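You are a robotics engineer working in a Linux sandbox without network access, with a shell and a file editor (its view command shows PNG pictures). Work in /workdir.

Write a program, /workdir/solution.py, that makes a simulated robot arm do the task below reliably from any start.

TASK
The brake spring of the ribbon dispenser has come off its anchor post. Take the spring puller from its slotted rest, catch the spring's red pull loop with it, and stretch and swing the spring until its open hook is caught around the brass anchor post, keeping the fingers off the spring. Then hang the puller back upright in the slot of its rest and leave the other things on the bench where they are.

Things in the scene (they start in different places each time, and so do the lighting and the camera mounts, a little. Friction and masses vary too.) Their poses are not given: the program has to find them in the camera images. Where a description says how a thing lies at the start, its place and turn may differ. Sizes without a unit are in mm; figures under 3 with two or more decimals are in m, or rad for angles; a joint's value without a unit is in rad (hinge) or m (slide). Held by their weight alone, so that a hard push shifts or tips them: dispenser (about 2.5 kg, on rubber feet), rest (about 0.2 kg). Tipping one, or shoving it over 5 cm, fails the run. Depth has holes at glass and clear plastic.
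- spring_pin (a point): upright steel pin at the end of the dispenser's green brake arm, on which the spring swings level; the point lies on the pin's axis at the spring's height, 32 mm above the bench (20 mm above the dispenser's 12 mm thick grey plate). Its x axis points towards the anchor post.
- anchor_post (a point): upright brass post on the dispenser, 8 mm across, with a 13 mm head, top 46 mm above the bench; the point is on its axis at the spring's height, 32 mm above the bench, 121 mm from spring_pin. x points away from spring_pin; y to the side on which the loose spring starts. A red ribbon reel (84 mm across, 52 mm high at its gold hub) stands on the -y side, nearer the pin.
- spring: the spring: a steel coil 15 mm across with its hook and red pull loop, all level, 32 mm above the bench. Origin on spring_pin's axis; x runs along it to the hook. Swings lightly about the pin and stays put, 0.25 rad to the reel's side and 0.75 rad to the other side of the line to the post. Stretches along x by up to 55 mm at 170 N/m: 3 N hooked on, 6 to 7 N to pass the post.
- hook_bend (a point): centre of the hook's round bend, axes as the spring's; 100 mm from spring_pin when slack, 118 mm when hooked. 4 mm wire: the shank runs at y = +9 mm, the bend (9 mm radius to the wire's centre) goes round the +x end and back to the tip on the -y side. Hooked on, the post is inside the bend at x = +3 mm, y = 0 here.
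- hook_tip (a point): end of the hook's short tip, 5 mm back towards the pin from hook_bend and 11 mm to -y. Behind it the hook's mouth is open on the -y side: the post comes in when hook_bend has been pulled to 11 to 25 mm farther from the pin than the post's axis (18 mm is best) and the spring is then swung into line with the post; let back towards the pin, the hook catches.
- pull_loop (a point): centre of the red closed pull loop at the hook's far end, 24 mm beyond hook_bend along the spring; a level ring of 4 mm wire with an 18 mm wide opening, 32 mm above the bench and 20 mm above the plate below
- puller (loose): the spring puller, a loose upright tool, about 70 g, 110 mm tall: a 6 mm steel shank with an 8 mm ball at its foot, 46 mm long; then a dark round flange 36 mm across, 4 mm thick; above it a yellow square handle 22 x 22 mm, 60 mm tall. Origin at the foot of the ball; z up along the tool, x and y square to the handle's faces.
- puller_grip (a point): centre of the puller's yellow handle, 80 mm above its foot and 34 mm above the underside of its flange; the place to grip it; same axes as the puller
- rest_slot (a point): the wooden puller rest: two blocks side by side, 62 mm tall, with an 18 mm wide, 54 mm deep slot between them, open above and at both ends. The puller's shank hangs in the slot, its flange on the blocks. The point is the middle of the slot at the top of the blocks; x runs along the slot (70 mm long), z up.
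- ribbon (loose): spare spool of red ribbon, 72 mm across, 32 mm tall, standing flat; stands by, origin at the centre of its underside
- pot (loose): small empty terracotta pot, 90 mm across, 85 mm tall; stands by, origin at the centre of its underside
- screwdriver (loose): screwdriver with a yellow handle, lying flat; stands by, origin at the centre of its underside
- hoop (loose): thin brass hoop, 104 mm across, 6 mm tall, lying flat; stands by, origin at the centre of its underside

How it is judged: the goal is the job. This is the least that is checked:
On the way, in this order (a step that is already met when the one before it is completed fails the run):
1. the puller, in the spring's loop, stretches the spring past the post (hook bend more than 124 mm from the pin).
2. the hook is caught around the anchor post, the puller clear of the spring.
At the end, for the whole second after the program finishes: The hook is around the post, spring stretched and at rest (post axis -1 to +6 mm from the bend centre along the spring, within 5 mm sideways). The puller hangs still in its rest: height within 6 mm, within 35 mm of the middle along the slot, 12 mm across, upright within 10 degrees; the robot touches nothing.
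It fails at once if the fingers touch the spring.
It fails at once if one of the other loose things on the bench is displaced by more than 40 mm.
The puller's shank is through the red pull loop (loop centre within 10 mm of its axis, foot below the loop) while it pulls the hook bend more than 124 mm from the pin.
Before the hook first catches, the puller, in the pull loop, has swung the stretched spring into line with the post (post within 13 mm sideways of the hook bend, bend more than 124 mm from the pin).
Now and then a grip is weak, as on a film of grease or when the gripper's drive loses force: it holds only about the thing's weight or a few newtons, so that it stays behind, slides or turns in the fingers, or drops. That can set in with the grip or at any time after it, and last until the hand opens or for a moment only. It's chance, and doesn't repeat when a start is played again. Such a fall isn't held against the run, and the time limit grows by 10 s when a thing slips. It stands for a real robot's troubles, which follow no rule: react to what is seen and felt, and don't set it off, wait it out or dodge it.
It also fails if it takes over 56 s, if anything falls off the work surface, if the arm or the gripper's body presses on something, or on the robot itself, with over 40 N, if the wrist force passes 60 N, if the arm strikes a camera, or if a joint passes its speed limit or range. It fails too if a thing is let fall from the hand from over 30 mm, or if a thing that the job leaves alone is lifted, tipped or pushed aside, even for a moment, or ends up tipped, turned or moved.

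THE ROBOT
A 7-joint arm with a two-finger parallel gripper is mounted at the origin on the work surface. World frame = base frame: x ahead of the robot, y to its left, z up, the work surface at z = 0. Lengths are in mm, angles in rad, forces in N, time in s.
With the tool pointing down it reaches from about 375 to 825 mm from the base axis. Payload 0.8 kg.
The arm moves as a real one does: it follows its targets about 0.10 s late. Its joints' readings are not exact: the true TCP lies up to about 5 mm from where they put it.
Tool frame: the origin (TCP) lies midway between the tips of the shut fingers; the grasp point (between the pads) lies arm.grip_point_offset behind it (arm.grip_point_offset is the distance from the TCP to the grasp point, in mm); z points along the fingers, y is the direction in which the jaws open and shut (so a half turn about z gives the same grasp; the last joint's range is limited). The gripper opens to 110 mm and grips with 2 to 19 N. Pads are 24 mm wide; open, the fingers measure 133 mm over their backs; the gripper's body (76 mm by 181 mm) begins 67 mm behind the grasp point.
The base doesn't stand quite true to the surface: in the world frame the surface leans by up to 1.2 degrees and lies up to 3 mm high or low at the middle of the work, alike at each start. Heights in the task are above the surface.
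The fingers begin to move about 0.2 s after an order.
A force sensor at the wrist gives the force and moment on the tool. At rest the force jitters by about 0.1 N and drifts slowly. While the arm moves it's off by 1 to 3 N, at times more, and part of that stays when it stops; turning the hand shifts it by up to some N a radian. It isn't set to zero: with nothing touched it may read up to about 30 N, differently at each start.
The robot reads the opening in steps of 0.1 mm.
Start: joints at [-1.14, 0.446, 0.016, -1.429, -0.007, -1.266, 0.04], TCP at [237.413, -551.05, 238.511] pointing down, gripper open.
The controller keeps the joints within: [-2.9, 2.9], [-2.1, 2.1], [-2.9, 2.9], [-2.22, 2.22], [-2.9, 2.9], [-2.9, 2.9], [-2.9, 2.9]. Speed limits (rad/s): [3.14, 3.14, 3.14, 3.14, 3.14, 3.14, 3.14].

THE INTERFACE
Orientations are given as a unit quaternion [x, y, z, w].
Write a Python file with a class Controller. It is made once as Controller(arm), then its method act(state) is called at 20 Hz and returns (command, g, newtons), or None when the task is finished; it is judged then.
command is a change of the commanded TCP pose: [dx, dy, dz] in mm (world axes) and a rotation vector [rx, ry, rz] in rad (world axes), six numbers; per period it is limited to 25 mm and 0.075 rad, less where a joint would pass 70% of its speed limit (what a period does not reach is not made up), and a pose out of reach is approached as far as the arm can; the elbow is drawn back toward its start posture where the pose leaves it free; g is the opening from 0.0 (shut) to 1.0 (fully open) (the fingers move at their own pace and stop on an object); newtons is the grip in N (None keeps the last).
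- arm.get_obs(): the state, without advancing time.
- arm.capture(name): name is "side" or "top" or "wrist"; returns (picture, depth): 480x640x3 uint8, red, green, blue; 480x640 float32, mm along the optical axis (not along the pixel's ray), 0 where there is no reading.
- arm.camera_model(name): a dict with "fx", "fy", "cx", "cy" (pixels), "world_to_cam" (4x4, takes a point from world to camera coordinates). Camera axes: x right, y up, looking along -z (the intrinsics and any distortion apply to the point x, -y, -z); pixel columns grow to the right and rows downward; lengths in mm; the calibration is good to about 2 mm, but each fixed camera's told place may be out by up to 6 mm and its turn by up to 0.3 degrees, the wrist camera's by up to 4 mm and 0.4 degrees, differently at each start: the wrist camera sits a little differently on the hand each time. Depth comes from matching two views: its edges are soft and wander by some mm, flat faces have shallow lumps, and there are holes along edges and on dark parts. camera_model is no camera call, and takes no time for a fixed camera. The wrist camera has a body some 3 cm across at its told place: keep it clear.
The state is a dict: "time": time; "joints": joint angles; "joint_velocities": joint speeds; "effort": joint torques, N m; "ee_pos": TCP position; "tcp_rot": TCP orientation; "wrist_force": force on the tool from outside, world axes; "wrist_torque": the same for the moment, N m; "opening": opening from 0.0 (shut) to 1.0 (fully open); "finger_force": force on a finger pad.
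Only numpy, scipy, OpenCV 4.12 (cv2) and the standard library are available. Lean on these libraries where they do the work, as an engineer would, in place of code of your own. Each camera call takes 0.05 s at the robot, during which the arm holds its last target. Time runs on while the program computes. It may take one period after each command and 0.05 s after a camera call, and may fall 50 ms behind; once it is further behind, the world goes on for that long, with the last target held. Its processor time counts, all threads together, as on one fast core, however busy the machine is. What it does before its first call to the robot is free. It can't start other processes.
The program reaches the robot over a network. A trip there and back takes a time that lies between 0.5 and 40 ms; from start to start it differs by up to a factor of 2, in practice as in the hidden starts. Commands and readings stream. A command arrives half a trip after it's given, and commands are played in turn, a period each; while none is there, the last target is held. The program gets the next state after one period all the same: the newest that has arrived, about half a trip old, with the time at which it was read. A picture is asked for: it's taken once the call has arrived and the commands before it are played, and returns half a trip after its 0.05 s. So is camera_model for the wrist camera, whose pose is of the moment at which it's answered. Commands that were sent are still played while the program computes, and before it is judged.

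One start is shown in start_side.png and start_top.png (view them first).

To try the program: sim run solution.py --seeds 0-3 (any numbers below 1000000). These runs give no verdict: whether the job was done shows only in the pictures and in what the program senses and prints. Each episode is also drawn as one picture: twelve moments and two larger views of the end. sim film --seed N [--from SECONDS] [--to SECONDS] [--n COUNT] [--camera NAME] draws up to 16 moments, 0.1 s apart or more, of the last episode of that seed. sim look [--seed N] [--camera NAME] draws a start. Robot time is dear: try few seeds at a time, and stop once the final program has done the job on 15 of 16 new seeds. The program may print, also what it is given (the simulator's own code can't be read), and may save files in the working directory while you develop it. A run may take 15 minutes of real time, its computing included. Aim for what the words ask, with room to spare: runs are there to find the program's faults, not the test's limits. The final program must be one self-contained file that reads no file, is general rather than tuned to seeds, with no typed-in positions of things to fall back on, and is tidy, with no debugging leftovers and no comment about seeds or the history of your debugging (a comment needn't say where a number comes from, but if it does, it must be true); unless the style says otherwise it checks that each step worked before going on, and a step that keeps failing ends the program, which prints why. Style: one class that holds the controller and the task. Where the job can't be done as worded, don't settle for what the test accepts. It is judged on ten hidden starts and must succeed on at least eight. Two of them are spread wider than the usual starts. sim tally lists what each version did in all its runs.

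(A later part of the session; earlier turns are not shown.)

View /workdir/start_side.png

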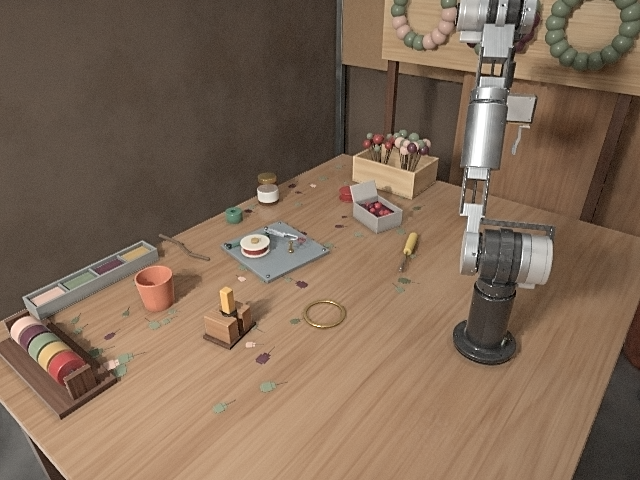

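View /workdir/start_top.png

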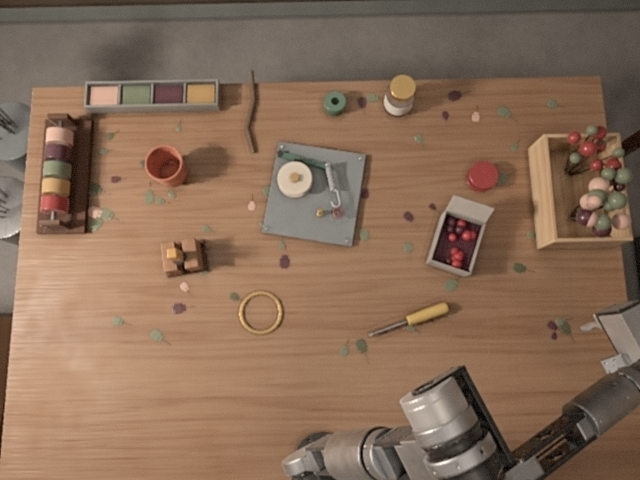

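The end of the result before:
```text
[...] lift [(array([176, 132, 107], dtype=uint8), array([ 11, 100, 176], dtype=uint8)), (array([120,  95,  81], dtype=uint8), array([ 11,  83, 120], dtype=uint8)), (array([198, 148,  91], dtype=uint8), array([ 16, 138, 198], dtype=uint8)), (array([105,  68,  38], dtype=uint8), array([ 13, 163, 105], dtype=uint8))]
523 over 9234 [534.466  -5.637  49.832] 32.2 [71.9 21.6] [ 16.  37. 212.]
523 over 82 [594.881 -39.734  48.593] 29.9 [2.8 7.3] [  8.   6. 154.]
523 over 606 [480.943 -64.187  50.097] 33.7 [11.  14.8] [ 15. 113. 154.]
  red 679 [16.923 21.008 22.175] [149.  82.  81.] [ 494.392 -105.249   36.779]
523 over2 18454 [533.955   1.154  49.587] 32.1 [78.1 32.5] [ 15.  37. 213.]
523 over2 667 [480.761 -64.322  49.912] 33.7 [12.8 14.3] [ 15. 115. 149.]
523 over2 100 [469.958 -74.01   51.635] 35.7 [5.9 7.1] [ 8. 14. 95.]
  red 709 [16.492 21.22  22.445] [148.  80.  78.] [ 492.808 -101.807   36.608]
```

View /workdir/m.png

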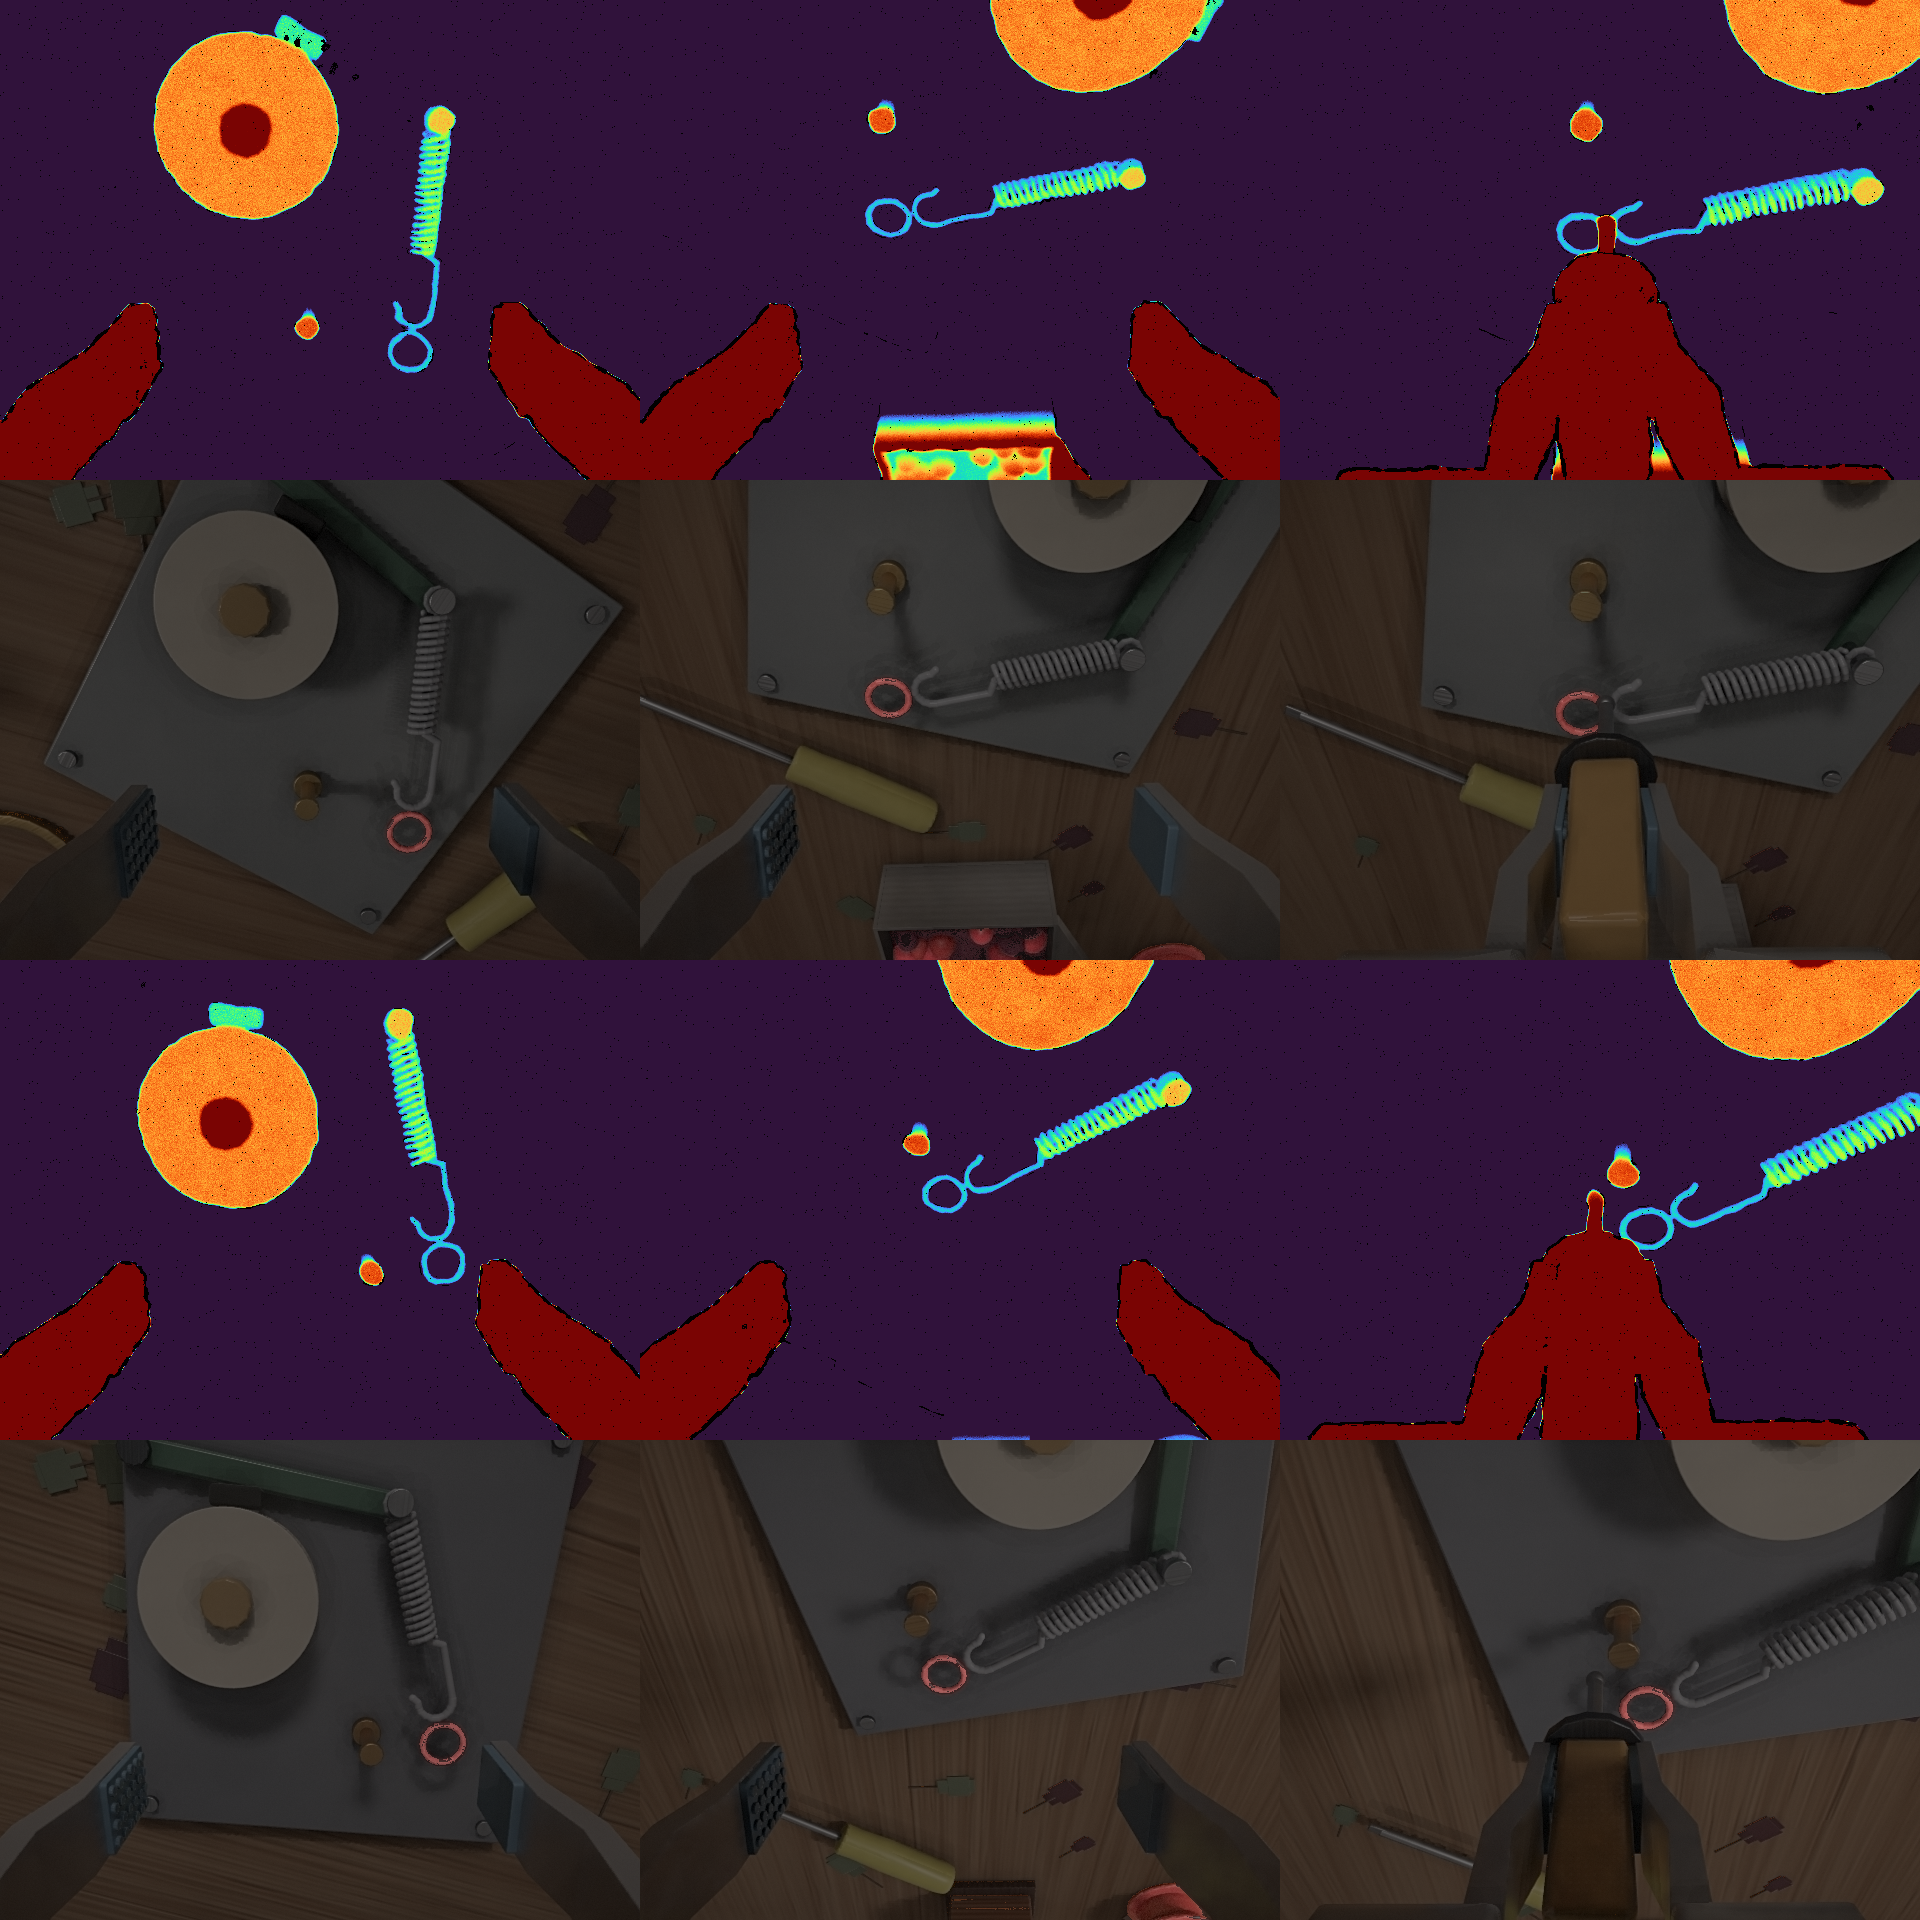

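```bash
cd /workdir; cat > solution.py <<'E'
"""Hook the ribbon dispenser's brake spring onto its post with the spring puller.

The top camera finds the dispenser and the puller roughly; all fine measurements come from
the wrist camera. The puller is held with the hand leaning, so that this camera sees its
foot under the flange, in one picture with the loop and the post, and the errors of the
camera's mount and of the arm cancel. The jaws lie along the spring, so that its pull is
borne by the pads' faces rather than by friction.

Lengths are in mm. Steps are generators that yield one command per period and raise
RuntimeError when their check fails. A puller pose is a pair (Rotation, foot position).
"""
from types import SimpleNamespace

import cv2
import numpy as np
from scipy import ndimage
from scipy.optimize import least_squares
from scipy.spatial.transform import Rotation


class Controller:
    # Robot
    PERIOD = 0.05
    FULL_OPENING = 110.0
    GRIP_FORCE = 19.0
    PAD = np.array([0.0, 0.0, -15.0])  # middle of the pads in the tool frame
    LEAN = 0.42                        # of the hand from the puller's axis, camera side down
    MAX_TWIST = 2.45                   # of the hand's yaw from the arm's heading
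    APPROACH_OPENING = 56.0
    CONTACT_FORCE = 6.0
    MAX_FAILURES = 5

    # Puller (heights above its foot) and rest
    FLANGE_BOTTOM, FLANGE_TOP, PULLER_TOP = 46.0, 50.0, 110.0
    HANDLE_WIDTH = 22.0
    GRIP_HEIGHT = 74.0
    REST_TOP = 62.0
    CARRY_HEIGHT = 90.0                # of the foot above the bench

    # Dispenser (heights above its plate, distances from the pin)
    PLATE_TOP = 12.0
    SPRING_HEIGHT, PIN_TOP, POST_TOP = 20.0, 30.0, 34.0
    HOVER_HEIGHT, PULL_HEIGHT = 32.0, 6.0  # of the puller's foot
    POST_DISTANCE = 121.0
    LOOP_SLACK, LOOP_HOOKED, LOOP_PASSING = 124.0, 142.0, 163.0
    LOOP_RADIUS = 11.0                 # to the wire's centre
    LOOP_PLAY = 6.0                    # of the shank from the loop's centre
    PASSING_ANGLE = 0.006              # puts the post midway between the hook's shank and tip

    def __init__(self, arm):
        self.arm = arm
        self.state = None
        self.script = self.run()
        self.position = self.rotation = None  # commanded TCP pose
        self.opening = self.FULL_OPENING      # commanded
        self.mount = None                     # wrist camera to tool, 4x4
        self.bench = self.plate = None        # planes, as z = a x + b y + c
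        self.pin = self.post = self.loop = None
        self.slot = self.rest_plane = self.rest_yaw = None
        self.grip = None                      # puller's pose in the tool frame while held
        self.in_loop = False
        self.hooked = False

    def act(self, state):
        self.state = state
        command = next(self.script, None)
        if command is None:
            return None
        return command, self.opening / self.FULL_OPENING, self.GRIP_FORCE

    def say(self, text):
        print(f"{self.state['time']:5.1f} s  {text}")

    # ------------------------------------------------------------------ task

    def run(self):
        self.position = np.array(self.state["ee_pos"], float)
        self.rotation = Rotation.from_quat(self.state["tcp_rot"])
        failures = 0
        while True:
            try:
                if failures:
                    yield from self.recover()
                if self.slot is None:
                    self.survey_bench()
                if self.pin is None:
                    yield from self.survey_dispenser(failures)
                if not self.hooked:
                    if self.grip is None:
                        yield from self.take_puller()
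                    yield from self.hook_spring()
                if self.grip is not None:
                    yield from self.hang_puller()
                self.say("done: the spring is hooked and the puller hangs in its rest")
                return
            except RuntimeError as error:
                self.say(f"failed: {error}")
                failures += 1
                if failures >= self.MAX_FAILURES:
                    self.say("giving up: too many failed steps")
                    return

    def recover(self):
        if self.in_loop and self.grip is not None:
            yield from self.leave_loop()
        if self.grip is not None:
            yield from self.hang_puller()

    def survey_bench(self):
        """Find the bench, the dispenser's plate and the puller in the top picture."""
        view = self.look("top")
        points = view.points
        reach = np.hypot(points[..., 0], points[..., 1])
        near = view.valid & (reach > 300) & (reach < 880) & (points[..., 0] > 100)
        self.bench = self.fit_plane(points[near & (np.abs(points[..., 2]) < 30)], 4.0)
        height = self.height(points, self.bench)
        hue, saturation = view.hsv[..., 0], view.hsv[..., 1]

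        grey = near & (saturation < 55) & (np.abs(height - self.PLATE_TOP) < 7)
        plates = self.blobs(ndimage.binary_opening(ndimage.binary_closing(grey)), 1500)
        if not plates:
            raise RuntimeError("the dispenser is not seen from above")
        self.plate_centre = np.array(self.rectangle(points[plates[0]][grey[plates[0]]])[0])

        # The handle is the tall yellow thing that has the most of the rest's top round it.
        yellow = near & (hue > 13) & (hue < 30) & (saturation > 90) & (np.abs(height - 120) < 25)
        level = points[near & (np.abs(height - self.REST_TOP) < 8)][:, :2]
        best = 150
        for blob in self.blobs(yellow, 20):
            centre = np.median(points[blob], axis=0)[:2]
            distance = np.linalg.norm(level - centre, axis=1)
            score = np.sum(distance < 50) - np.sum((distance > 65) & (distance < 85))
            if score > best and len(blob[0]) < 400:
                best, self.slot = score, centre
        if self.slot is None:
            raise RuntimeError("the puller is not seen from above")
        self.rest_plane = self.bench
        self.rest_yaw = self.heading(self.slot) + 1.2
        self.calibrate_mount()

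    def calibrate_mount(self):
        """Take the told camera mount and centre it between the two fingers that it sees."""
        tool = np.eye(4)
        tool[:3, :3], tool[:3, 3] = self.rotation.as_matrix(), self.position
        self.mount = np.linalg.inv(self.arm.camera_model("wrist")["world_to_cam"] @ tool)
        self.wrist_model = self.arm.camera_model("wrist")
        view = self.look()
        x, y, z = view.tool_points[view.smooth].T
        pads = (np.abs(x) < 7) & (np.abs(z - self.PAD[2]) < 9)
        left, right = y[pads & (y > 0)], y[pads & (y < 0)]
        if min(len(left), len(right)) > 50:
            self.mount[1, 3] -= np.clip((np.median(left) + np.median(right)) / 2, -5, 5)

    def survey_dispenser(self, retries):
        """Find the pin, the post and the loop from above the plate."""
        rotation = self.hand(self.heading(self.plate_centre) + 1.2 - 0.6 * retries, 0.0)
        centre = self.lift(self.plate_centre, self.PLATE_TOP, self.bench)
        yield from self.aim_camera(centre, rotation, 335.0, 0.15)
        view = self.look()
        self.plate = self.find_plate(view, self.plate_centre)
        pairs = [(pin, post) for pin in self.find_heads(view, self.PIN_TOP)
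                 for post in self.find_heads(view, self.POST_TOP)
                 if abs(np.linalg.norm(post - pin) - self.POST_DISTANCE) < 4]
        for pin, post in pairs:
            loop = self.find_loop(view, post, 110)
            if loop is not None and abs(np.linalg.norm(loop - pin) - self.LOOP_SLACK) < 5:
                self.pin, self.post, self.loop = pin, post, loop
                self.say(f"spring found, {self.polar(loop)[1]:.2f} rad from the post")
                return
        raise RuntimeError("pin, post and loop are not all seen")

    def take_puller(self):
        """Grip the hanging puller's handle and lift it out of the rest."""
        self.opening = self.APPROACH_OPENING
        yield from self.view_rest()
        puller = self.find_hanging_puller(self.look())
        if puller is None:
            raise RuntimeError("the puller is not in its rest")
        turn, foot = puller
        face = self.heading(turn.apply([1, 0, 0]))
        wanted = self.heading(self.slot) + 1.2
        self.rest_yaw = wanted + (face - wanted + np.pi / 4) % (np.pi / 2) - np.pi / 4
        rotation = self.hand(self.rest_yaw, self.LEAN, self.rest_plane)
        grasp = foot + turn.apply([0, 0, self.GRIP_HEIGHT]) - rotation.apply(self.PAD)
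        yield from self.move(grasp + [0, 0, 55], rotation, settle=0)
        if (yield from self.move(grasp, speed=160, guarded=True)):
            yield from self.move(grasp + [0, 0, 70])
            raise RuntimeError("the fingers met something on the way to the handle")
        yield from self.close()
        self.grip = (rotation.inv() * turn, rotation.inv().apply(foot - self.position))
        yield from self.move(grasp + [0, 0, 75], speed=220)
        self.measure_grip(self.look())
        self.say("puller taken")

    def hook_spring(self):
        """Thread the loop, stretch the spring past the post, swing it in and let it back."""
        yield from self.enter_loop()
        angle = self.polar(self.loop)[1]
        reach = self.LOOP_PASSING + self.LOOP_PLAY
        yield from self.draw(reach, angle)
        reach, angle = yield from self.steer_loop(reach, angle, None)
        self.say("spring stretched")
        yield from self.draw(reach, self.PASSING_ANGLE)
        reach, angle = yield from self.steer_loop(reach, self.PASSING_ANGLE, self.PASSING_ANGLE)
        self.say("spring in line with the post")
        yield from self.draw(self.LOOP_HOOKED, angle)
        yield from self.leave_loop()
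        if not self.hooked:
            raise RuntimeError("the hook has not caught the post")

    def enter_loop(self):
        """Line the foot up over the loop and lower it through."""
        rotation = self.spring_hand(self.polar(self.loop)[1])
        high = self.CARRY_HEIGHT - self.PLATE_TOP
        yield from self.place(self.lift(self.loop, high, self.plate), rotation, settle=0)
        for _ in range(4):
            rotation = self.spring_hand(self.polar(self.loop)[1])
            yield from self.place(self.lift(self.loop, self.HOVER_HEIGHT, self.plate), rotation, speed=200)
            foot, _ = self.inspect_spring()
            if np.linalg.norm(foot[:2] - self.loop) < 2.5:
                break
        else:
            raise RuntimeError("the foot does not line up with the loop")
        self.in_loop = True
        target = self.lift(self.loop, self.PULL_HEIGHT, self.plate)
        if (yield from self.place(target, rotation, speed=70, guarded=True)):
            raise RuntimeError("the foot met something on the way into the loop")
        self.check_threaded(*self.inspect_spring())
        self.say("puller in the loop")

    def check_threaded(self, foot, shank):
        if np.linalg.norm(shank - self.loop) > 9 or self.height(foot, self.plate) > self.PULL_HEIGHT + 6:
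            raise RuntimeError("the shank is not through the loop")

    def steer_loop(self, reach, angle, wanted_angle):
        """Trim the puller's place until the loop is seen where the post can pass the hook."""
        for _ in range(3):
            self.check_threaded(*self.inspect_spring())
            distance, seen_angle = self.polar(self.loop)
            short = self.LOOP_PASSING - distance
            aside = 0.0 if wanted_angle is None else wanted_angle - seen_angle
            if abs(short) < 3 and abs(aside) * self.POST_DISTANCE < 2:
                return reach, angle
            if abs(short) > 12 or abs(aside) > 0.08:
                break
            reach, angle = reach + short, angle + aside
            yield from self.draw(reach, angle)
        raise RuntimeError("the loop does not follow the puller")

    def draw(self, reach, angle):
        """Move the puller's foot along a spiral about the pin, the jaws along the spring."""
        start_reach, start_angle = self.polar((self.position + self.rotation.apply(self.grip[1]))[:2])
        length = np.hypot(reach - start_reach, reach * (angle - start_angle))
        for share in self.ramp(length / 70):
            now = start_angle + share * (angle - start_angle)
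            spot = self.cartesian(start_reach + share * (reach - start_reach), now)
            rotation = self.spring_hand(now)
            foot = self.lift(spot, self.PULL_HEIGHT, self.plate)
            yield from self.step(foot - rotation.apply(self.grip[1]), rotation)
        yield from self.wait(5)

    def leave_loop(self):
        """Centre the shank in the slack loop, lift it out and see whether the hook holds."""
        for _ in range(4):
            _, shank = self.inspect_spring()
            offset = self.loop - shank
            if not 2.5 < np.linalg.norm(offset) < 10:
                break
            yield from self.move(self.position + np.append(offset, 0), speed=70)
        rise = self.HOVER_HEIGHT + 10 - self.PULL_HEIGHT
        if (yield from self.move(self.position + [0, 0, rise], speed=100, guarded=True)):
            raise RuntimeError("the puller is caught in the loop")
        self.in_loop = False
        self.inspect_spring()
        distance, angle = self.polar(self.loop)
        self.hooked = abs(distance - self.LOOP_HOOKED) < 3.5 and abs(angle) * self.POST_DISTANCE < 5
        self.say(f"puller out of the loop, spring {'hooked' if self.hooked else 'loose'}")

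    def hang_puller(self):
        """Lower the shank into the slot until the flange bears, let go and look."""
        rotation = self.hand(self.rest_yaw, self.grip_lean(), self.rest_plane)
        foot = self.position + self.rotation.apply(self.grip[1])
        rise = max(0.0, self.CARRY_HEIGHT - self.height(foot, self.plate) - self.PLATE_TOP)
        yield from self.move(self.position + [0, 0, rise], settle=0)
        yield from self.place(self.lift(self.slot, self.CARRY_HEIGHT, self.rest_plane), rotation)
        view = self.look()
        self.measure_grip(view)
        self.find_rest(view)
        rotation = self.hand(self.rest_yaw, self.grip_lean(), self.rest_plane)
        yield from self.place(self.lift(self.slot, self.REST_TOP + 8, self.rest_plane), rotation, settle=2)
        hanging = self.REST_TOP - self.FLANGE_BOTTOM
        above = self.lift(self.slot, hanging + 5, self.rest_plane)
        yield from self.place(above, rotation, speed=110, guarded=True, settle=0)
        yield from self.move(self.position - [0, 0, 5], speed=25, guarded=True, settle=2)
        self.grip = None
        self.opening = self.APPROACH_OPENING
        yield from self.wait(10)
        yield from self.move(self.position + [0, 0, 75], speed=220)
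        if self.find_hanging_puller(self.look()) is None:
            raise RuntimeError("the puller does not hang in its rest")
        self.say("puller hung up")

    def view_rest(self):
        rotation = self.hand(self.rest_yaw, self.LEAN)
        yield from self.move(self.lift(self.slot, 160.0, self.rest_plane), rotation)

    # ---------------------------------------------------------------- motion

    def step(self, position, rotation):
        """One period's command; while the puller is held, feel that it is still there."""
        command = np.concatenate([position - self.position, (rotation * self.rotation.inv()).as_rotvec()])
        self.position, self.rotation = position, rotation
        yield command
        if self.grip is not None and self.gap() < self.HANDLE_WIDTH - 8:
            self.grip = None
            raise RuntimeError("the puller has left the fingers")

    def wait(self, periods):
        for _ in range(periods):
            yield from self.step(self.position, self.rotation)

    def ramp(self, seconds):
        """Shares of a smooth move whose top speed would cover it in the given time."""
        t = np.linspace(0, 1, max(4, int(np.ceil(1.5 * seconds / self.PERIOD))) + 1)[1:]
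        return t * t * (3 - 2 * t)

    def move(self, position, rotation=None, speed=420.0, guarded=False, settle=5):
        """Move the TCP in a line. A guarded move stops at a vertical force and returns True."""
        start, start_rotation = self.position, self.rotation
        turn = np.zeros(3) if rotation is None else (rotation * start_rotation.inv()).as_rotvec()
        unloaded = self.state["wrist_force"][2]
        for share in self.ramp(max(np.linalg.norm(position - start) / speed, np.linalg.norm(turn) / 1.3)):
            yield from self.step(start + share * (position - start),
                                 Rotation.from_rotvec(share * turn) * start_rotation)
            if guarded and abs(self.state["wrist_force"][2] - unloaded) > self.CONTACT_FORCE:
                yield from self.step(np.array(self.state["ee_pos"], float), self.rotation)
                yield from self.wait(settle)
                return True
        yield from self.wait(settle)
        return False

    def place(self, foot, rotation, **options):
        """Move the held puller's foot to a point."""
        return (yield from self.move(foot - rotation.apply(self.grip[1]), rotation, **options))

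    def aim_camera(self, point, rotation, distance, above):
        """See a point from a distance, a given angle above the picture's middle."""
        in_tool = self.mount @ [0, distance * np.sin(above), -distance * np.cos(above), 1]
        yield from self.move(point - rotation.apply(in_tool[:3]), rotation)

    def close(self):
        self.opening = 0.0
        yield from self.wait(6)
        for _ in range(24):
            before = self.gap()
            yield from self.wait(2)
            if before - self.gap() < 0.3:
                break

    def gap(self):
        return self.state["opening"] * self.FULL_OPENING

    def hand(self, yaw, lean, plane=(0.0, 0.0, 0.0)):
        """Hand pointing down at a plane, its camera towards yaw and leaning that way."""
        level = Rotation.from_rotvec([plane[1], -plane[0], 0.0])
        return level * Rotation.from_euler("ZYX", [yaw, lean, np.pi])

    def grip_lean(self):
        """The hand's lean at which the held puller is upright."""
        axis = self.grip[0].apply([0, 0, 1])
        return np.arctan2(-axis[0], -axis[2])

    def spring_hand(self, angle):
        """Hand with its jaws along the spring and its camera on the reel's side."""
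        heading = self.heading(self.post)
        twist = self.wrap(self.heading(self.post - self.pin) + angle - np.pi / 2 - heading)
        return self.hand(heading + np.clip(twist, -self.MAX_TWIST, self.MAX_TWIST), self.grip_lean(), self.plate)

    # ------------------------------------------------------------ perception

    def look(self, camera="wrist"):
        """A picture with its points in the world and, for the wrist camera, in the tool frame."""
        picture, depth = self.arm.capture(camera)
        model = self.arm.camera_model(camera)
        rows, columns = np.indices(depth.shape, dtype=np.float32)
        rays = np.dstack([(columns - model["cx"]) / model["fx"], (model["cy"] - rows) / model["fy"],
                          -np.ones_like(rows)]).astype(np.float32)
        depth = np.where(depth > 0, depth, cv2.medianBlur(depth, 3))
        seen = rays * depth[..., None]
        to_world = np.linalg.inv(model["world_to_cam"])
        view = SimpleNamespace(picture=picture, hsv=cv2.cvtColor(picture, cv2.COLOR_RGB2HSV), valid=depth > 0)
        if camera == "wrist":
            if getattr(self, "told_mount", None) is None:
                self.told_mount = self.mount.copy()
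            view.tool = to_world @ np.linalg.inv(self.told_mount)
            to_world = view.tool @ self.mount
            view.tool_points = cv2.transform(seen, self.mount[:3])
            spread = cv2.morphologyEx(depth, cv2.MORPH_GRADIENT, np.ones((3, 3), np.uint8))
            view.smooth = view.valid & (spread < 4)
        view.origin, view.rays = to_world[:3, 3], cv2.transform(rays, to_world[:3, :3])
        view.points = cv2.transform(seen, to_world[:3])
        return view

    def inspect_spring(self):
        """Measure grip, plate, post and loop in one picture; return the foot and the shank's
        place at the spring's height."""
        view = self.look()
        self.measure_grip(view)
        self.plate = self.find_plate(view, self.post)
        for post in self.find_heads(view, self.POST_TOP):
            if np.linalg.norm(post - self.post) < 10:
                self.pin, self.post = self.pin + post - self.post, post
        loop = self.find_loop(view, self.post, 110)
        if loop is None:
            raise RuntimeError("the loop is not seen")
        self.loop = loop
        foot = view.tool[:3, :3] @ self.grip[1] + view.tool[:3, 3]
        axis = view.tool[:3, :3] @ self.grip[0].apply([0, 0, 1])
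        shank = foot + axis * (self.SPRING_HEIGHT - self.height(foot, self.plate)) / axis[2]
        return foot, shank[:2]

    def find_plate(self, view, near):
        points = view.points[::4, ::4][(view.smooth & (view.hsv[..., 1] < 60))[::4, ::4]]
        points = points[np.linalg.norm(points[:, :2] - near, axis=1) < 110]
        return self.fit_plane(points[np.abs(self.height(points, self.bench) - self.PLATE_TOP) < 25], 1.2)

    def find_heads(self, view, top):
        """Centres of the small round heads whose tops are this high above the plate."""
        height = self.height(view.points, self.plate)
        mask = (view.valid & (height > top - 2) & (height < top + 3)).astype(np.uint8)
        mask = cv2.morphologyEx(mask, cv2.MORPH_OPEN, np.ones((5, 5), np.uint8))
        heads = []
        for blob in self.blobs(mask, 60):
            spots = self.project(view, blob, top, self.plate)
            centre = spots.mean(axis=0)
            radius = np.sqrt(2 * np.mean(np.sum((spots - centre) ** 2, axis=1)))
            if 4 < radius < 8 and abs(np.median(height[blob]) - top) < 1.5:
                heads.append(centre + (top - self.SPRING_HEIGHT) * self.plate[:2])
        return heads

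    def find_loop(self, view, near, span):
        """Centre of the red ring at the spring's height, or None."""
        red, green, blue = np.moveaxis(view.picture.astype(np.int16), -1, 0)
        mask = (red > 1.4 * green) & (red - green > 15) & (green - blue < 0.3 * (red - green))
        mask &= ~view.valid | (self.height(view.points, self.plate) < self.SPRING_HEIGHT + 8)
        spots = self.project(view, np.nonzero(mask), self.SPRING_HEIGHT, self.plate) - near
        edges = np.arange(-span, span + 1.0)
        filled = np.histogram2d(spots[:, 0], spots[:, 1], [edges, edges])[0] > 0
        off_wire = np.abs(np.hypot(*np.mgrid[-18:19, -18:19]) - self.LOOP_RADIUS)
        ring = (off_wire <= 2) - 1.0 * ((off_wire > 3.5) & (off_wire < 7))
        score = cv2.filter2D(filled.astype(np.float32), -1, ring, borderType=cv2.BORDER_CONSTANT)
        if score.max() < 50:
            return None
        centre = edges[list(np.unravel_index(score.argmax(), score.shape))] + 0.5
        wire = spots[np.abs(np.linalg.norm(spots - centre, axis=1) - self.LOOP_RADIUS) < 4]
        return near + least_squares(lambda c: np.linalg.norm(wire - c, axis=1) - self.LOOP_RADIUS, centre).x

    def find_rest(self, view):
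        """Update the bench plane at the rest and the middle of its slot; return the slot's heading."""
        points = view.points[::2, ::2][view.smooth[::2, ::2]]
        distance = np.linalg.norm(points[:, :2] - self.slot, axis=1)
        low = np.abs(self.height(points, self.rest_plane)) < 25
        self.rest_plane = self.fit_plane(points[low & (distance < 150)], 1.2)
        height = self.height(view.points, self.rest_plane)
        mask = view.smooth & (np.abs(height - self.REST_TOP) < 1.5)
        mask &= np.linalg.norm(view.points[..., :2] - self.slot, axis=-1) < 75
        blocks = self.blobs(ndimage.binary_opening(mask, iterations=2), 400)
        if not blocks:
            raise RuntimeError("the rest is not seen")
        tops = np.concatenate([view.points[block] for block in blocks])
        centre, size, degrees = self.rectangle(tops)
        if not 60 < min(size) < max(size) < 90:
            raise RuntimeError("the rest is not seen whole")
        self.slot = np.array(centre)
        offsets = tops[:, :2] - self.slot
        headings = np.radians([degrees, degrees + 90])
        return min(headings, key=lambda h: np.sum(np.abs(offsets @ [-np.sin(h), np.cos(h)]) < 6))

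    def find_hanging_puller(self, view):
        """The puller's pose if it hangs upright in the slot, else None."""
        heading = self.find_rest(view)
        points = view.points[view.smooth]
        points = points[np.linalg.norm(points[:, :2] - self.slot, axis=1) < 55]
        height = self.height(points, self.rest_plane)
        hanging = self.REST_TOP - self.FLANGE_BOTTOM
        top = points[np.abs(height - hanging - self.PULLER_TOP) < 2]
        if len(top) < 200:
            return None
        foot = np.median(top, axis=0) - self.PULLER_TOP * self.normal(self.rest_plane)
        turns = Rotation.from_euler("z", np.arange(0, np.pi / 2, 0.15)[:, None])
        body = points[(height > self.REST_TOP + 2) & (height < hanging + self.PULLER_TOP + 3)]
        (turn, foot), share = self.fit_puller(body, turns, np.tile(foot, (len(turns), 1)))
        across = (foot[:2] - self.slot) @ [-np.sin(heading), np.cos(heading)]
        if share < 0.7 or abs(across) > 9 or turn.apply([0, 0, 1])[2] < np.cos(0.12):
            return None
        return turn, foot

    def measure_grip(self, view):
        """Fit the puller between the fingers, allowing for its having slid or turned."""
        points = view.tool_points[view.smooth]
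        x, y, z = points.T
        finger = (np.abs(y) > self.gap() / 2 - 2) & (x < 14) & (z < 3)
        near = (np.linalg.norm(points - self.PAD, axis=1) < 95) & (np.abs(y) < 20) & (z > -60)
        lean, slide = np.meshgrid(np.arange(-0.6, 0.61, 0.1), np.arange(-12.0, 37.0, 4.0))
        turns = Rotation.from_euler("y", lean.reshape(-1, 1)) * self.grip[0]
        held_at = self.grip[0].inv().apply(self.PAD - self.grip[1])
        feet = self.PAD - turns.apply(held_at + slide.reshape(-1, 1) * [0, 0, 1])
        grip, share = self.fit_puller(points[near & ~finger], turns, feet)
        if share < 0.4:
            raise RuntimeError("the puller is not seen between the fingers")
        self.grip = grip

    def fit_puller(self, points, turns, feet):
        """Refine the best of some guessed poses; return it with the share of points it explains."""
        if len(points) < 100:
            return (turns[0], feet[0]), 0.0
        cells = np.round(points / 1.5).astype(np.int64) @ [1, 1 << 12, 1 << 24]
        points = points[np.unique(cells, return_index=True)[1]].astype(float)
        points = points[::max(1, len(points) // 700)]
        local = (points[None, ::3] - feet[:, None]) @ turns.as_matrix()
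        best = np.minimum(np.abs(self.puller_distance(local)), 4).sum(axis=1).argmin()
        turn, foot = turns[best], feet[best]
        pivot = np.array([0, 0, self.FLANGE_TOP])
        for gate in (6.0, 2.0):
            local = turn.inv().apply(points - foot)
            local = local[np.abs(self.puller_distance(local)) < gate] - pivot

            def misfit(change):
                moved = (local - change[3:]) @ Rotation.from_rotvec(change[:3] / 40).as_matrix()
                return np.concatenate([self.puller_distance(moved + pivot), 0.3 * change])

            change = least_squares(misfit, np.zeros(6), loss="soft_l1", f_scale=0.6, max_nfev=8).x
            centre = foot + turn.apply(pivot + change[3:])
            turn = turn * Rotation.from_rotvec(change[:3] / 40)
            foot = centre - turn.apply(pivot)
        distance = np.abs(self.puller_distance(turn.inv().apply(points - foot)))
        return (turn, foot), np.mean(distance < 1.5)

    def puller_distance(self, points):
        """Signed distance from the puller's surface, for points in its own frame."""
        def solid(*excess):
            excess = np.stack(excess)
            return np.linalg.norm(np.maximum(excess, 0), axis=0) + np.minimum(excess.max(axis=0), 0)

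        def outside(low, high):
            return np.maximum(low - z, z - high)

        x, y, z = np.moveaxis(points, -1, 0)
        radius, half, rounding = np.hypot(x, y), self.HANDLE_WIDTH / 2, 2.0
        ball = np.hypot(radius, z - 4) - 4
        shank = solid(radius - 3, outside(4, self.FLANGE_TOP))
        flange = solid(radius - 18, outside(self.FLANGE_BOTTOM, self.FLANGE_TOP))
        handle = solid(np.abs(x) - half + rounding, np.abs(y) - half + rounding,
                       outside(self.FLANGE_BOTTOM, self.PULLER_TOP) + rounding) - rounding
        return np.minimum.reduce([ball, shank, flange, handle])

    # -------------------------------------------------------------- geometry

    def polar(self, spot):
        """Distance from the pin, and angle from the line to the post."""
        offset = spot - self.pin
        return np.linalg.norm(offset), self.wrap(self.heading(offset) - self.heading(self.post - self.pin))

    def cartesian(self, distance, angle):
        angle = angle + self.heading(self.post - self.pin)
        return self.pin + distance * np.array([np.cos(angle), np.sin(angle)])

    def project(self, view, pixels, height, plane):
        """Where the pixels' rays cross a level above a plane."""
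        rays = view.rays[pixels]
        along = (height - self.height(view.origin, plane)) / (rays[:, 2] - rays[:, :2] @ plane[:2])
        return view.origin[:2] + rays[:, :2] * along[:, None]

    @staticmethod
    def fit_plane(points, tolerance):
        """The nearly level plane on which most of the points lie."""
        if len(points) < 200:
            raise RuntimeError("too little of a level surface is seen")
        points = points[::max(1, len(points) // 3000)].astype(float)
        terms = np.column_stack([points[:, :2], np.ones(len(points))])
        error = points[:, 2] - np.median(points[:, 2])
        for factor in (4, 3, 2, 1, 1):
            keep = np.abs(error) <= factor * tolerance
            plane = np.linalg.lstsq(terms[keep], points[keep, 2], rcond=None)[0]
            error = points[:, 2] - terms @ plane
        return plane

    @staticmethod
    def height(points, plane):
        return points[..., 2] - points[..., 0] * plane[0] - points[..., 1] * plane[1] - plane[2]

    @staticmethod
    def lift(spot, height, plane):
        """The point at a height above a plane."""
        return np.append(spot, spot @ plane[:2] + plane[2] + height)

    @staticmethod
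    def normal(plane):
        return np.array([-plane[0], -plane[1], 1.0])

    @staticmethod
    def blobs(mask, least):
        """Pixel indices of a mask's connected parts of at least a given size, largest first."""
        labels, _ = ndimage.label(mask)
        parts = ndimage.value_indices(labels, ignore_value=0).values()
        return sorted((part for part in parts if len(part[0]) >= least), key=lambda part: -len(part[0]))

    @staticmethod
    def rectangle(points):
        return cv2.minAreaRect(np.ascontiguousarray(points[:, :2], np.float32))

    @staticmethod
    def heading(vector):
        return np.arctan2(vector[1], vector[0])

    @staticmethod
    def wrap(angle):
        return (angle + np.pi) % (2 * np.pi) - np.pi
E
cat > dbg.txt <<'E'


import pickle, time, os
Base = Controller
class Controller(Base):
    def __init__(s, arm):
        super().__init__(arm); s.rec=[]; s.log=[]; s.tag=None; s.hook=None
        np.set_printoptions(precision=2,suppress=True)
        me=s
        class A:
            def capture(_, n):
                r=arm.capture(n); me.rec.append(dict(cam=n,im=r[0],d=r[1],st=me.state)); return r
            def camera_model(_, n):
                m=arm.camera_model(n)
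                if me.rec and 'm' not in me.rec[-1]: me.rec[-1]['m']=m
                return m
        s.arm=A()
    def act(s, st):
        s.log.append(st)
        if s.grip is not None and (st['finger_force']<14 or abs(st['opening']*110-22.3)>1.5) and len(s.log)%3==0:
            print(f"      ! {st['time']:.2f} gap {st['opening']*110:.1f} ff {st['finger_force']:.1f}")
        try:
            r=super().act(st)
        except Exception:
            import traceback; traceback.print_exc(file=__import__('sys').stdout); r=None
        if r is None or (st['time']>54 and len(s.log)%40==0): s.save()
        if r is not None and INJECT: r=INJECT(s,st,r)
        return r
    def save(s):
        tag=f"{int(s.plate_centre[0])}_{int(s.plate_centre[1])}" if s.plate_centre is not None else 'x'
        pickle.dump((s.rec,s.log,s.mount),open(f'/workdir/d/r{tag}.pkl','wb')); print('saved',tag, 'qmin',np.min([l['joints'] for l in s.log],0),'qmax',np.max([l['joints'] for l in s.log],0))
    def measure_grip(s, v):
        r=super().measure_grip(v); s.rec[-1]['grip']=s.grip
        if VERBOSE: print('      grip',s.grip[1],'lean %.3f side %.3f'%(s.grip_lean(),s.grip[0].apply([0,0,1])[1]),'share %.2f gap %.1f ff %.1f'%(s.share,s.gap(),s.state['finger_force']))
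        return r
    def fit_puller(s,*a):
        r=super().fit_puller(*a); s.share=r[1]; return r
    def inspect_spring(s,*a):
        f,k=super().inspect_spring(*a); d,an=s.polar(s.loop)
        if VERBOSE: print('      loop %.1f lat %.1f'%(d,an*121),'shank-loop',k-s.loop,'foot h %.1f'%s.height(f,s.plate),'post',s.post,'F',s.state['wrist_force'])
        return f,k
    def find_rest(s,v):
        r=super().find_rest(v)
        if VERBOSE: print('      rest',s.slot,round(r,2))
        return r
INJECT=None
VERBOSE=True
E
cat solution.py dbg.txt > dev.py; sim run dev.py --seeds 0-1
```

```text
seed 0: ran (27.8 s, 2.24 s of it while the program computed)
  peaks (forces smoothed over 0.04 s; joint_speed as a share of its limit): {'wrist_N': 7.61, 'joint_speed': 0.31}
  printed:
      3.5 s  spring found, 0.50 rad from the post
          rest [430.4  279.74] 0.03
          grip [31.18 -0.22 53.06] lean 0.416 side -0.000 share 0.98 gap 21.9 ff 19.0
      7.7 s  puller taken
          grip [31.11 -0.5  53.02] lean 0.413 side 0.023 share 0.88 gap 21.9 ff 19.0
          loop 123.0 lat 59.9 shank-loop [-2.83 -1.68] foot h 32.9 post [461.9  -27.45] F [  7.78  13.41 -30.76]
          grip [31.15  0.06 53.01] lean 0.415 side 0.014 share 0.86 gap 21.9 ff 19.0
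          loop 123.0 lat 60.1 shank-loop [-1.35 -0.18] foot h 31.8 post [462.55 -27.33] F [  8.44  13.63 -30.73]
          grip [31.31 -0.48 52.93] lean 0.415 side 0.024 share 0.41 gap 21.9 ff 19.0
          loop 123.0 lat 60.3 shank-loop [ 0.75 -0.55] foot h 7.4 post [461.85 -26.98] F [  7.77  13.53 -30.69]
     11.5 s  puller in the loop
          grip [31.09 -0.53 52.94] lean 0.414 side 0.024 share 0.46 gap 21.9 ff 19.0
          loop 158.4 lat 59.7 shank-loop [-6.72 -1.98] foot h 7.8 post [461.64 -27.57] F [ 14.18  14.81 -32.03]
          grip [30.83 -0.41 53.12] lean 0.411 side 0.020 share 0.45 gap 21.9 ff 19.1
          loop 162.1 lat 60.0 shank-loop [-6.65 -2.2 ] foot h 8.3 post [461.56 -27.45] F [ 14.54  15.31 -31.92]
     13.7 s  spring stretched
          grip [31.1  -0.52 53.02] lean 0.414 side 0.022 share 0.45 gap 21.9 ff 19.1
          loop 164.5 lat 4.7 shank-loop [-6.98  1.27] foot h 8.7 post [460.61 -25.97] F [ 13.72  13.06 -31.74]
          grip [31.23 -1.13 52.99] lean 0.416 side 0.027 share 0.44 gap 21.9 ff 19.1
          loop 164.0 lat 0.2 shank-loop [-7.37  1.85] foot h 8.8 post [460.61 -25.52] F [ 13.99  12.76 -32.2 ]
     16.6 s  spring in line with the post
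     17.8 s  failed: the puller is not seen between the fingers
     17.8 s  failed: the puller is not seen between the fingers
     17.8 s  failed: the puller is not seen between the fingers
     17.8 s  failed: the puller is not seen between the fingers
          grip [31.03 -0.5  53.25] lean 0.413 side 0.018 share 0.41 gap 21.9 ff 19.0
          loop 141.5 lat 1.1 shank-loop [0.65 4.26] foot h 6.0 post [461.07 -25.8 ] F [  6.58  14.46 -30.73]
          grip [31.18 -0.22 52.86] lean 0.417 side 0.020 share 0.42 gap 21.9 ff 19.0
          loop 141.6 lat 0.8 shank-loop [3.69 0.93] foot h 7.9 post [460.5  -26.15] F [  7.06  14.12 -30.83]
          grip [30.98 -0.38 53.12] lean 0.412 side 0.018 share 0.40 gap 21.9 ff 19.0
          loop 141.7 lat 0.6 shank-loop [-3.19 -0.7 ] foot h 6.8 post [461.24 -26.37] F [  6.8   14.28 -30.37]
          grip [31.57 -0.08 52.78] lean 0.422 side 0.018 share 0.41 gap 21.9 ff 19.0
          loop 141.4 lat 0.9 shank-loop [-1.13  0.16] foot h 6.9 post [461.64 -25.83] F [  6.85  14.16 -30.77]
          grip [31.36  0.02 52.93] lean 0.418 side 0.017 share 0.94 gap 21.9 ff 19.0
          loop 141.5 lat 0.7 shank-loop [1.01 0.94] foot h 42.7 post [461.03 -26.36] F [  6.9   14.88 -30.94]
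     21.5 s  puller out of the loop, spring hooked
          grip [31.22 -0.17 53.02] lean 0.416 side 0.018 share 0.98 gap 21.9 ff 19.0
          rest [430.4  279.39] 0.04
          rest [429.76 280.02] 0.03
     26.2 s  puller hung up
     26.2 s  done: the spring is hooked and the puller hangs in its rest
    saved 518_-12 qmin [-1.14  0.17 -0.43 -2.2  -0.52 -1.31 -1.42] qmax [ 0.85  0.6   0.41 -1.43 -0.01 -0.54  0.04]
seed 1: ran (20.09 s, 1.48 s of it while the program computed)
  peaks (forces smoothed over 0.04 s; joint_speed as a share of its limit): {'wrist_N': 7.16, 'joint_speed': 0.27}
  printed:
      3.4 s  spring found, 0.33 rad from the post
          rest [ 530.81 -395.65] 0.04
          grip [30.11  0.15 52.29] lean 0.415 side -0.017 share 0.97 gap 21.9 ff 19.0
      8.1 s  puller taken
          grip [30.55 -0.27 52.01] lean 0.422 side -0.012 share 0.84 gap 21.9 ff 19.0
          loop 122.9 lat 40.4 shank-loop [-3.87 -0.97] foot h 32.5 post [484.79 -64.37] F [  0.88 -14.56  -9.43]
          grip [30.24 -0.04 52.14] lean 0.416 side -0.016 share 0.82 gap 21.9 ff 19.0
          loop 122.8 lat 40.4 shank-loop [-0.11 -0.5 ] foot h 32.3 post [485.5  -64.33] F [  0.67 -14.74  -9.73]
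          grip [30.01  0.32 52.17] lean 0.414 side -0.018 share 0.41 gap 21.9 ff 19.0
          loop 122.8 lat 40.6 shank-loop [ 0.14 -0.62] foot h 7.1 post [484.87 -63.98] F [  0.4  -13.94  -9.17]
     13.1 s  puller in the loop
          grip [30.17 -0.43 52.11] lean 0.415 side -0.014 share 0.40 gap 21.9 ff 19.0
          loop 158.9 lat 39.8 shank-loop [-6.61 -3.88] foot h 7.8 post [484.64 -64.63] F [  5.45 -10.9  -10.9 ]
          grip [30.23 -0.27 52.26] lean 0.415 side -0.014 share 0.40 gap 21.9 ff 19.0
          loop 161.5 lat 40.6 shank-loop [-6.55 -3.73] foot h 9.8 post [484.77 -64.49] F [  5.96 -11.19 -10.25]
     15.1 s  spring stretched
          grip [30.26  0.28 52.15] lean 0.417 side -0.018 share 0.43 gap 21.9 ff 19.0
          loop 163.9 lat 1.5 shank-loop [-7.   -1.33] foot h 8.5 post [484.27 -63.34] F [  7.67 -12.46  -8.49]
     16.8 s  spring in line with the post
     18.0 s  failed: the puller is not seen between the fingers
     18.0 s  failed: the puller is not seen between the fingers
     18.0 s  failed: the puller is not seen between the fingers
     18.0 s  failed: the puller is not seen between the fingers
     18.0 s  failed: the puller is not seen between the fingers
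     18.0 s  giving up: too many failed steps
    saved 523_-16 qmin [-1.14  0.18 -0.41 -2.19 -0.68 -1.61 -1.68] qmax [ 0.46  0.91  0.4  -1.04 -0.01 -0.39  0.04]
seed 0 drawn, picture: /workdir/pics/film_8_0.png
seed 1 drawn, picture: /workdir/pics/film_8_1.png
2 run
```

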